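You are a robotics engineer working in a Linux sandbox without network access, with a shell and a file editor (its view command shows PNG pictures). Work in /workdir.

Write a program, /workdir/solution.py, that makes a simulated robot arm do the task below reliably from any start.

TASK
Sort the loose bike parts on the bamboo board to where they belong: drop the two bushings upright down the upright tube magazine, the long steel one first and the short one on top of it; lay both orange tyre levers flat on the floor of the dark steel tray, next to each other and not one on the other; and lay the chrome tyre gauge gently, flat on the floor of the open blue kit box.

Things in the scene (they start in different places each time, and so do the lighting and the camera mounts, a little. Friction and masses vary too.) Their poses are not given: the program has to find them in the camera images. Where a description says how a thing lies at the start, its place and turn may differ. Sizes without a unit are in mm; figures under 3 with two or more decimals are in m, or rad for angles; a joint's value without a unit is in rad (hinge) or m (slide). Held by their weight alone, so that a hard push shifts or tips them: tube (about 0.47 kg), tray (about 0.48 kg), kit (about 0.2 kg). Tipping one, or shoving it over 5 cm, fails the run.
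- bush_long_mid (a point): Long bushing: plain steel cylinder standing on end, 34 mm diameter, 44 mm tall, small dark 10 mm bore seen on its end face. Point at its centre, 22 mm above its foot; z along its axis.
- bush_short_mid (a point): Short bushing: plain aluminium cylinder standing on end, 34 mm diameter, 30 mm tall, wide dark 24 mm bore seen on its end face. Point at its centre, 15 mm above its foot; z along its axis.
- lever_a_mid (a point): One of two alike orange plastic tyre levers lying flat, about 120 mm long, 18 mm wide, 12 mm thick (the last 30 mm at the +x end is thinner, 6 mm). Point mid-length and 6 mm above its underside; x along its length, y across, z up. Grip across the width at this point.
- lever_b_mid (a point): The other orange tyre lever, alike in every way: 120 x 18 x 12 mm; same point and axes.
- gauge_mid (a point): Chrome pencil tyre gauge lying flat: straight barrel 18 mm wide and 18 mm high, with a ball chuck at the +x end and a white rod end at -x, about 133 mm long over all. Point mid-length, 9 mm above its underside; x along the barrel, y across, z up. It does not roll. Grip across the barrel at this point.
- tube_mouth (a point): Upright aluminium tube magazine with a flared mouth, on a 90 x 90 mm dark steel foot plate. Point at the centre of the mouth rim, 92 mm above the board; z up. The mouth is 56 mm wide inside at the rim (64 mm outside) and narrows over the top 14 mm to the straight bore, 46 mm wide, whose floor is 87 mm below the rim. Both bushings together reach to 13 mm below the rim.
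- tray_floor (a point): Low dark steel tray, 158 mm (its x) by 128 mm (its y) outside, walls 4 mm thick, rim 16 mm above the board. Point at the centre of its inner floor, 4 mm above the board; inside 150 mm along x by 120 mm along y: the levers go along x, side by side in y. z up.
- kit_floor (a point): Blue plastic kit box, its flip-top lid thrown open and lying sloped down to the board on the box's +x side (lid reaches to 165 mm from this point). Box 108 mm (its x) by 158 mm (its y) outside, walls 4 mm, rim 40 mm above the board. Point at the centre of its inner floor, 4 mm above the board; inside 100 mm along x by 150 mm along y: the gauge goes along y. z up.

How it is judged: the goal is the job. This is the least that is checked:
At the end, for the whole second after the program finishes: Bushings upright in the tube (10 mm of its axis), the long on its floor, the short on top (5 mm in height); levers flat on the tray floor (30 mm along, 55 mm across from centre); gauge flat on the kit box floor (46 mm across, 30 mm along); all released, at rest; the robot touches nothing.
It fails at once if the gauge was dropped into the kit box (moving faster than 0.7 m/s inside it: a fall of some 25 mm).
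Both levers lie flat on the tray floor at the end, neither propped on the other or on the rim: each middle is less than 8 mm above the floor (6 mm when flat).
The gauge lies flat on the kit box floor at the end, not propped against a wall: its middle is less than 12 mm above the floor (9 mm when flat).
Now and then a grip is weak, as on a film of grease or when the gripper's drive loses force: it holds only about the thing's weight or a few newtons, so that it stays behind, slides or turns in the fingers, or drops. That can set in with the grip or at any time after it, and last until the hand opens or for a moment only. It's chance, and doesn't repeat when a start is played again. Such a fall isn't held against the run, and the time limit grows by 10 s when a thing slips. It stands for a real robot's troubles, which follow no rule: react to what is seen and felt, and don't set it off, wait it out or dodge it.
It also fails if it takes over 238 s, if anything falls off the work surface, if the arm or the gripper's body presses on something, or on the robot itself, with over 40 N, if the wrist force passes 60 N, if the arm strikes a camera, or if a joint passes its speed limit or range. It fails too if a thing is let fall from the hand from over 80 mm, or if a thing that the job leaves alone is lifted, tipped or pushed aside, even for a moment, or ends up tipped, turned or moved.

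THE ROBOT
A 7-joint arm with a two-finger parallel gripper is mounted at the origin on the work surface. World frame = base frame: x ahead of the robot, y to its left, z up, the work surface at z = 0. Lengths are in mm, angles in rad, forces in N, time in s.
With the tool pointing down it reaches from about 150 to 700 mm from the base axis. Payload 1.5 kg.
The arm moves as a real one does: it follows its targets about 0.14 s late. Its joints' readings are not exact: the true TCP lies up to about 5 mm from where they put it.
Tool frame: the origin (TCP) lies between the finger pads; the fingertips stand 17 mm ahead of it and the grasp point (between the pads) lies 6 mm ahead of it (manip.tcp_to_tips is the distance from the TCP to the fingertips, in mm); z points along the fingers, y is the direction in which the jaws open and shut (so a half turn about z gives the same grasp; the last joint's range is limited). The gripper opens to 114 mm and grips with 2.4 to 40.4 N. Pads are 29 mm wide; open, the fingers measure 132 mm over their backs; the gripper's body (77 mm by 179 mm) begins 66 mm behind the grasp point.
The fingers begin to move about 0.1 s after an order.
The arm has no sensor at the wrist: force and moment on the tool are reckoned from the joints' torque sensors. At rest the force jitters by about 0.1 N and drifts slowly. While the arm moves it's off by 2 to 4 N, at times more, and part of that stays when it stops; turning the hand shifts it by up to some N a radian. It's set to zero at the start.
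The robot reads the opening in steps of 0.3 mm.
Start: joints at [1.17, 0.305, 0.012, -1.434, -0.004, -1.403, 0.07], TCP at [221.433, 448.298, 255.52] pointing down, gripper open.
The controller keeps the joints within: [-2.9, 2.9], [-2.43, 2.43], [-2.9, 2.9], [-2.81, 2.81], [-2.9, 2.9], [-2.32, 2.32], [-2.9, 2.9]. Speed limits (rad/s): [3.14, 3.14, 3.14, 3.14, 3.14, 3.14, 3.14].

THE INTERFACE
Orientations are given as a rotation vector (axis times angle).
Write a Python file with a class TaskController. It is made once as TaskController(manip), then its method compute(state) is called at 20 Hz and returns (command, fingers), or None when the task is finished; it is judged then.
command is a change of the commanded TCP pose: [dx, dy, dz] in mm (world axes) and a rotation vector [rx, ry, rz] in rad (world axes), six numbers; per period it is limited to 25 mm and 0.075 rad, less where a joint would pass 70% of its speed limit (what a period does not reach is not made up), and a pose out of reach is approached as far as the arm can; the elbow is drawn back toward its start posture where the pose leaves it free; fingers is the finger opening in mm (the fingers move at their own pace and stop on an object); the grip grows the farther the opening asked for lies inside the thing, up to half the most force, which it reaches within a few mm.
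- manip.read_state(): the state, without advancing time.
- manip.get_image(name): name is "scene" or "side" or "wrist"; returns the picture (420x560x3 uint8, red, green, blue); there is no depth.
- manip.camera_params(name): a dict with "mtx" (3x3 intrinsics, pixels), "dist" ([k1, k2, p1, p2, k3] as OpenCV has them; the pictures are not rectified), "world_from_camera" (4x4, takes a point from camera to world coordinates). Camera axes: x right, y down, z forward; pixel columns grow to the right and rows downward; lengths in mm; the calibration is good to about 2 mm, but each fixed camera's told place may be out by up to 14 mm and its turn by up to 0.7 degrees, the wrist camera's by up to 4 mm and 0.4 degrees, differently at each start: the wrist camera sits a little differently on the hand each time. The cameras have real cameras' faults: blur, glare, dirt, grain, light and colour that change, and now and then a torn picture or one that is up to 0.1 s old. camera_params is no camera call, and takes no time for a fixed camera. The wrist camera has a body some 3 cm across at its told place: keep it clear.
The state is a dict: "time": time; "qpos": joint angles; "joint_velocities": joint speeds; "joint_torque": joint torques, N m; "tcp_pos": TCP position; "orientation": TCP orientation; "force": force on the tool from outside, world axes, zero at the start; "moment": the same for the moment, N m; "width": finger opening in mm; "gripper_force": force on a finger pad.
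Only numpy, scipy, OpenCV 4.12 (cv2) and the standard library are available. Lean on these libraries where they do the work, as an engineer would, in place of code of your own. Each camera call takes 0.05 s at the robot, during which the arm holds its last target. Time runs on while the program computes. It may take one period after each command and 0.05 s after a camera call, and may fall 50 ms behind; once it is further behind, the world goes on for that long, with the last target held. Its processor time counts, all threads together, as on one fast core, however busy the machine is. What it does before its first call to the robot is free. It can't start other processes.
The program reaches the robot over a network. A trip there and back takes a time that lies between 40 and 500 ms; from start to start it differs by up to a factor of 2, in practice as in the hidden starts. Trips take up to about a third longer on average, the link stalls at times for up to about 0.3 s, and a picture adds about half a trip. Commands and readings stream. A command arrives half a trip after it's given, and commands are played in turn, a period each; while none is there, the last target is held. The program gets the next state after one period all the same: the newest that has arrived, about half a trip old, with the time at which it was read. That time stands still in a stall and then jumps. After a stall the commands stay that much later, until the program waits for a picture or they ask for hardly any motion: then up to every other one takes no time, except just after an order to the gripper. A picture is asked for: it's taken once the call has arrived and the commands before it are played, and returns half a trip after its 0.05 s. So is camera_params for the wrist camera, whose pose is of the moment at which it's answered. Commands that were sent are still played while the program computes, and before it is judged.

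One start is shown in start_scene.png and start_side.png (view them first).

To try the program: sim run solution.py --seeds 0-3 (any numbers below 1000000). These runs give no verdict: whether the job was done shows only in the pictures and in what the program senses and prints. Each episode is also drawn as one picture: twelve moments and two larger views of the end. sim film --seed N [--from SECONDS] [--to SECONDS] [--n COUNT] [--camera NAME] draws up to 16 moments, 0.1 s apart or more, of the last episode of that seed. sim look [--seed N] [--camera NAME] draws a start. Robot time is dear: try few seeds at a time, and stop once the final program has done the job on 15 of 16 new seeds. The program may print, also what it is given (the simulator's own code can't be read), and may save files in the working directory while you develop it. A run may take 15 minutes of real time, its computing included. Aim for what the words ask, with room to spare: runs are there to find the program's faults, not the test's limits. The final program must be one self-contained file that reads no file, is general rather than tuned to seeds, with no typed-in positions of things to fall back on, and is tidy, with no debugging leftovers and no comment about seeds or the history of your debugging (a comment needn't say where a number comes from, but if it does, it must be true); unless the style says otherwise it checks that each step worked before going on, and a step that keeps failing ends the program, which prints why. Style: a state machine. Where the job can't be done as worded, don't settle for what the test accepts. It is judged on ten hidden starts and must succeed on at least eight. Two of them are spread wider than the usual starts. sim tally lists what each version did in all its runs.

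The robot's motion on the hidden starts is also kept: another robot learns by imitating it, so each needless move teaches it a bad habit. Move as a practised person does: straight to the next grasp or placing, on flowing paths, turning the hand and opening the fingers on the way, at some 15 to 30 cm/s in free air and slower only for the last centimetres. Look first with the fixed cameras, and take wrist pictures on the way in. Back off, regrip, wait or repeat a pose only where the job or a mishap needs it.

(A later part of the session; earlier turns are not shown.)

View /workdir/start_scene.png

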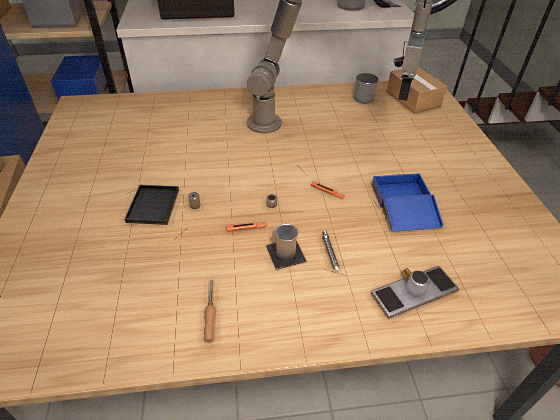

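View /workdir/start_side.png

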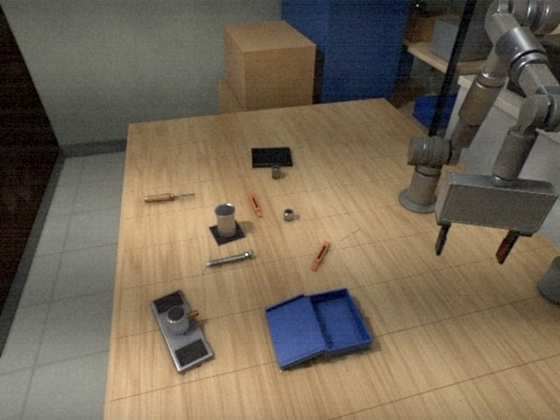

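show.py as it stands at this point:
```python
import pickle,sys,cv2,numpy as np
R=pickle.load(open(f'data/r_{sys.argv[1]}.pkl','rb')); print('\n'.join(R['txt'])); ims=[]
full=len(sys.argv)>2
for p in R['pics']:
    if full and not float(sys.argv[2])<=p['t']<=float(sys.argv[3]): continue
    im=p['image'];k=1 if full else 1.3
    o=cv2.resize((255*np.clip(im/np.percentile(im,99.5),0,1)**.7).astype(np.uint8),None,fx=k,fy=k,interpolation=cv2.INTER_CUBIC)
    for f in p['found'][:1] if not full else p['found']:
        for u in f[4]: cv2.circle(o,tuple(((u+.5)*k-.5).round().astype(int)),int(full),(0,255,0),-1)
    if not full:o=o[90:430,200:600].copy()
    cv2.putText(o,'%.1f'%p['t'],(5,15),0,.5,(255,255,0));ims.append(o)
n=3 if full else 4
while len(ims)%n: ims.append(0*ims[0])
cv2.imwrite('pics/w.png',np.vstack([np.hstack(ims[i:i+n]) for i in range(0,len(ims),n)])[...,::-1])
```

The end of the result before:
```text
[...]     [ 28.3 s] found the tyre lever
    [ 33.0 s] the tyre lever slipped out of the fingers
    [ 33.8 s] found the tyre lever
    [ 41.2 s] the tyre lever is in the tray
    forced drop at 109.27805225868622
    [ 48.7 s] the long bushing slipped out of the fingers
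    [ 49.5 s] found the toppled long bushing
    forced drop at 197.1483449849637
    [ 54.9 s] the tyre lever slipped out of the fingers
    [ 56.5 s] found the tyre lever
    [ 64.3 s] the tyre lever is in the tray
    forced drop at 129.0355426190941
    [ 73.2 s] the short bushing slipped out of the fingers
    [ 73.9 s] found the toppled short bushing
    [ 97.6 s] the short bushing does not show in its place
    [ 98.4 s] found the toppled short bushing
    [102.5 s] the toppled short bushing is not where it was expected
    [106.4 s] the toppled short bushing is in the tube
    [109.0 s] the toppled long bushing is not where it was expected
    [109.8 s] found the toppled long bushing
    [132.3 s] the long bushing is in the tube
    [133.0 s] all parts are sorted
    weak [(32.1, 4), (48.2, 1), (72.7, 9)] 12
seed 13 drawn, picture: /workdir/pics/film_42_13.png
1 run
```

```bash
cd /workdir; cp data/r_9.pkl data/r_e9.pkl; cp data/r_13.pkl data/r_e13.pkl; python3 show.py 9 50 72 | awk '$1>50&&$1<72'; cp pics/w.png pics/w2.png;  python3 show.py 13 72 135 | awk '$1>72'
```

View /workdir/pics/w2.png

View /workdir/pics/w.png

```text
50.6 ** the tyre lever slipped out of the fingers
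51.8 ('tyre lever', ([10.6, 31.4]), 0.48, 'col 0.47 con 0.38') ('tyre lever', ([ 0., -0.]), 0.0, 'col 0.47 con 0.38') ('tyre lever', ([0.9, 0.1]), 0.0, 'col 0.46 con 0.37') ('inhand', ([0.8, 3.5, 0. ]), 0.38, ([ 0.75,  1.38, -0.07]), 0.38) ('verify', ([ -68.3, -101.6]), False, True, True) ** found the tyre lever
53.6 ('tyre lever', ([3.4, 3.4]), 0.03, 'col 0.52 con 0.34') ('grasp', Grasp(pose=([623.31, -36.51,  17.7 ,   0.33,   0.  ,   0.  ]), opening=31, awkwardness=2.9451881007786924, clearance=9.601839115099484)) ('sync', ([ 0.31, -0.68,  0.16]))
56.6 ** missed the tyre lever
58.6 ('tyre lever', ([-1.3, -1.9]), 0.02, 'col 0.51 con 0.34') ('tyre lever', ([-3.4, -1.3]), 0.01, 'col 0.53 con 0.34') ('tyre lever', ([6.6, 2.5]), 0.0, 'col 0.51 con 0.34') ('inhand', ([-2.9,  5.8,  0. ]), 0.34, ([-3.  ,  4.75,  0.1 ]), 0.35) ('verify', ([ -63.4, -100.1]), False, True, True) ** found the tyre lever
60.2 ('tyre lever', ([2.4, 0.7]), -0.0, 'col 0.53 con 0.33') ('grasp', Grasp(pose=([620.95, -39.06,  14.7 ,   0.35,   0.  ,   0.  ]), opening=31, awkwardness=2.1712671755109767, clearance=11.043877702935653)) ('sync', ([ 0.13, -0.07,  0.52]))
66.0 ** missed the tyre lever
68.1 ('tyre lever', ([ 3.9, -0.4]), -0.01, 'col 0.50 con 0.33') ('tyre lever', ([-5.6, -2. ]), 0.03, 'col 0.51 con 0.34') ('tyre lever', ([0.7, 0.5]), 0.0, 'col 0.51 con 0.33') ('inhand', ([-0.9,  3.5,  0. ]), 0.33, ([ 6.75, -4.62,  0.4 ]), 0.34) ('verify', ([ -69.3, -102.5]), False, True, True) ** found the tyre lever
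69.8 ('tyre lever', ([-0.4, -0.2]), -0.02, 'col 0.53 con 0.34') ('grasp', Grasp(pose=([618.86, -41.57,  11.7 ,   0.35,   0.  ,   0.  ]), opening=31, awkwardness=2.025, clearance=12.728019658577463)) ('sync', ([ 0.17, -0.04,  0.5 ]))
73.2 ** the short bushing slipped out of the fingers
73.5 ('short bushing', ([76.9,  2.5]), 0.0, 'col 0.87 con 0.34') ('short bushing', ([-0.1,  0.1]), 0.0, 'col 0.87 con 0.34') ('toppled short bushing', ([72.1,  8.4]), 0.54, 'col 0.82 con 0.36') ('toppled short bushing', ([ 0.6, -0.4]), -0.04, 'col 0.83 con 0.36') ** found the toppled short bushing
75.4 ('short bushing', ([ 24.5, -31. ]), -0.49, 'col 0.87 con 0.35') ('toppled short bushing', ([ 18.9, -24.7]), -0.05, 'col 0.74 con 0.36') ('grasp', Grasp(pose=([562.94, 371.96,  24.07,   0.44,  -0.79,   0.  ]), opening=56, awkwardness=0.0, clearance=52.06460901569818)) ('sync', ([-2.16,  2.79, -1.4 ]))
85.1 ('sync', ([-0.1 ,  0.09, -0.11]))
90.0 ('short bushing', ([ 3. , -4.4]), -0.44, 'col 0.97 con 0.70') ('grasp', Grasp(pose=([515.94, 342.59,  28.  ,  -0.98,   0.  ,   0.  ]), opening=56, awkwardness=0.0, clearance=100.0)) ('sync', ([-0.08, -0.43,  1.01]))
94.4 ('inhand', ([-2.9,  1.2,  0. ]), 0.54, ([-5.25,  5.88,  0.05]), 0.64) ('tube', ([-0.4,  3.2]), 0.0, 'col 0.24 con 0.68') ('sync', ([-0.48, -0.89, -0.12]))
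96.5 ('long bushing', ([ 8.1, -3.6]), 0.0, 'col 0.03 con 0.41') ('short bushing', ([11.9, -6.8]), 0.0, 'col 0.34 con 0.30')
97.1 ('long bushing', ([ 8.5, -4.4]), 0.0, 'col 0.03 con 0.43') ('short bushing', ([11.9, -6.4]), 0.0, 'col 0.34 con 0.31') ** the short bushing does not show in its place
97.9 ('short bushing', ([37.1, 16.2]), 0.65, 'col 0.55 con 0.23') ('short bushing', ([ 0.8, -1.2]), 0.0, 'col 0.54 con 0.23') ('toppled short bushing', ([30.9, 17.6]), -1.03, 'col 0.56 con 0.40') ('toppled short bushing', ([ 0.7, -2.3]), -0.02, 'col 0.52 con 0.41') ** found the toppled short bushing
101.3 ('short bushing', ([-1.1, 17.8]), -1.43, 'col -0.01 con 0.24') ('toppled short bushing', ([-4.6, 15. ]), -1.57, 'col -0.01 con 0.40')
102.0 ('short bushing', ([-3.2, 21.8]), -1.43, 'col -0.01 con 0.24') ('toppled short bushing', ([-3.5, 14.5]), -1.57, 'col -0.01 con 0.41') ** the toppled short bushing is not where it was expected
102.9 ('short bushing', ([-33.6,  54.6]), -1.43, 'col 0.00 con 0.20') ('short bushing', ([-0.9, -0.2]), 0.0, 'col 0.00 con 0.20') ('toppled short bushing', ([-52.3,  21.6]), 1.57, 'col -0.02 con 0.40') ('toppled short bushing', ([-0.1,  0.1]), 0.0, 'col -0.02 con 0.41') ('long bushing', ([ 0. , 10.5]), 0.0, 'col 0.25 con 0.41') ('short bushing', ([  5.4, -11. ]), 0.0, 'col 0.31 con 0.30')
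104.3 ('short bushing', ([-33.8,  54.5]), -1.43, 'col 0.00 con 0.21') ('short bushing', ([-0.6, -0.2]), 0.0, 'col 0.00 con 0.20') ('toppled short bushing', ([-52.4,  21.2]), 1.57, 'col -0.02 con 0.42') ('toppled short bushing', ([-0.1,  0.1]), 0.0, 'col -0.02 con 0.42') ('long bushing', ([ 0.2, 10.2]), 0.0, 'col 0.24 con 0.42') ('short bushing', ([  5.5, -11.1]), 0.0, 'col 0.31 con 0.29')
105.9 ('short bushing', ([-36.6,  52.9]), -1.43, 'col -0.00 con 0.20') ('short bushing', ([-0.9, -0.8]), 0.0, 'col -0.00 con 0.20') ('toppled short bushing', ([-55.3,  19.8]), -1.53, 'col -0.01 con 0.39') ('toppled short bushing', ([0., 0.]), 0.0, 'col -0.01 con 0.39') ('long bushing', ([-5.6, 11.8]), 0.0, 'col 0.23 con 0.43') ('short bushing', ([-1.8, 11.4]), 0.0, 'col 0.38 con 0.42') ** the toppled short bushing is in the tube
107.8 ('long bushing', ([-14. ,   6.2]), -1.44, 'col 0.00 con 0.11') ('toppled long bushing', ([-35. ,   8.9]), 0.12, 'col -0.00 con 0.16')
108.5 ('long bushing', ([-31.9,   7. ]), -1.44, 'col -0.00 con 0.10') ('toppled long bushing', ([-35.4,   8.8]), 0.12, 'col -0.00 con 0.16') ** the toppled long bushing is not where it was expected
109.4 ('long bushing', ([-138.6,   17.9]), -1.44, 'col 0.69 con 0.28') ('long bushing', ([0., 0.]), 0.0, 'col 0.70 con 0.28') ('toppled long bushing', ([-145.4,    9.8]), 0.05, 'col 0.77 con 0.36') ('toppled long bushing', ([-0.3,  0.3]), -0.03, 'col 0.77 con 0.36') ** found the toppled long bushing
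111.3 ('long bushing', ([-7.1, -1.4]), -1.46, 'col 0.65 con 0.30') ('toppled long bushing', ([-6.2, -0.2]), 0.03, 'col 0.70 con 0.44') ('grasp', Grasp(pose=([178.71, 488.05,  24.07,   1.48,   0.79,   0.  ]), opening=56, awkwardness=0.0, clearance=100.0)) ('sync', ([ 0.41, -0.08, -0.04]))
120.5 ('sync', ([-0.16, -0.26, -0.15]))
125.4 ('long bushing', ([-0.1, -2.2]), -1.48, 'col 0.93 con 0.54') ('grasp', Grasp(pose=([253.58, 385.8 ,  39.  ,   2.56,   0.  ,   0.  ]), opening=56, awkwardness=0.0, clearance=100.0)) ('sync', ([-1.34, -0.54,  0.98]))
129.8 ('inhand', ([0.1, 5.5, 0. ]), 0.73, ([0.38, 5.88, 0.03]), 0.73) ('tube', ([-3.6,  3.1]), 0.0, 'col 0.24 con 0.68') ('sync', ([-0.32, -0.14, -0.03]))
131.8 ('long bushing', ([10.1, -5.9]), 0.0, 'col 0.27 con 0.49') ('short bushing', ([-1.5,  1.8]), 0.0, 'col 0.36 con 0.44') ** the long bushing is in the tube
133.0 ** all parts are sorted
```

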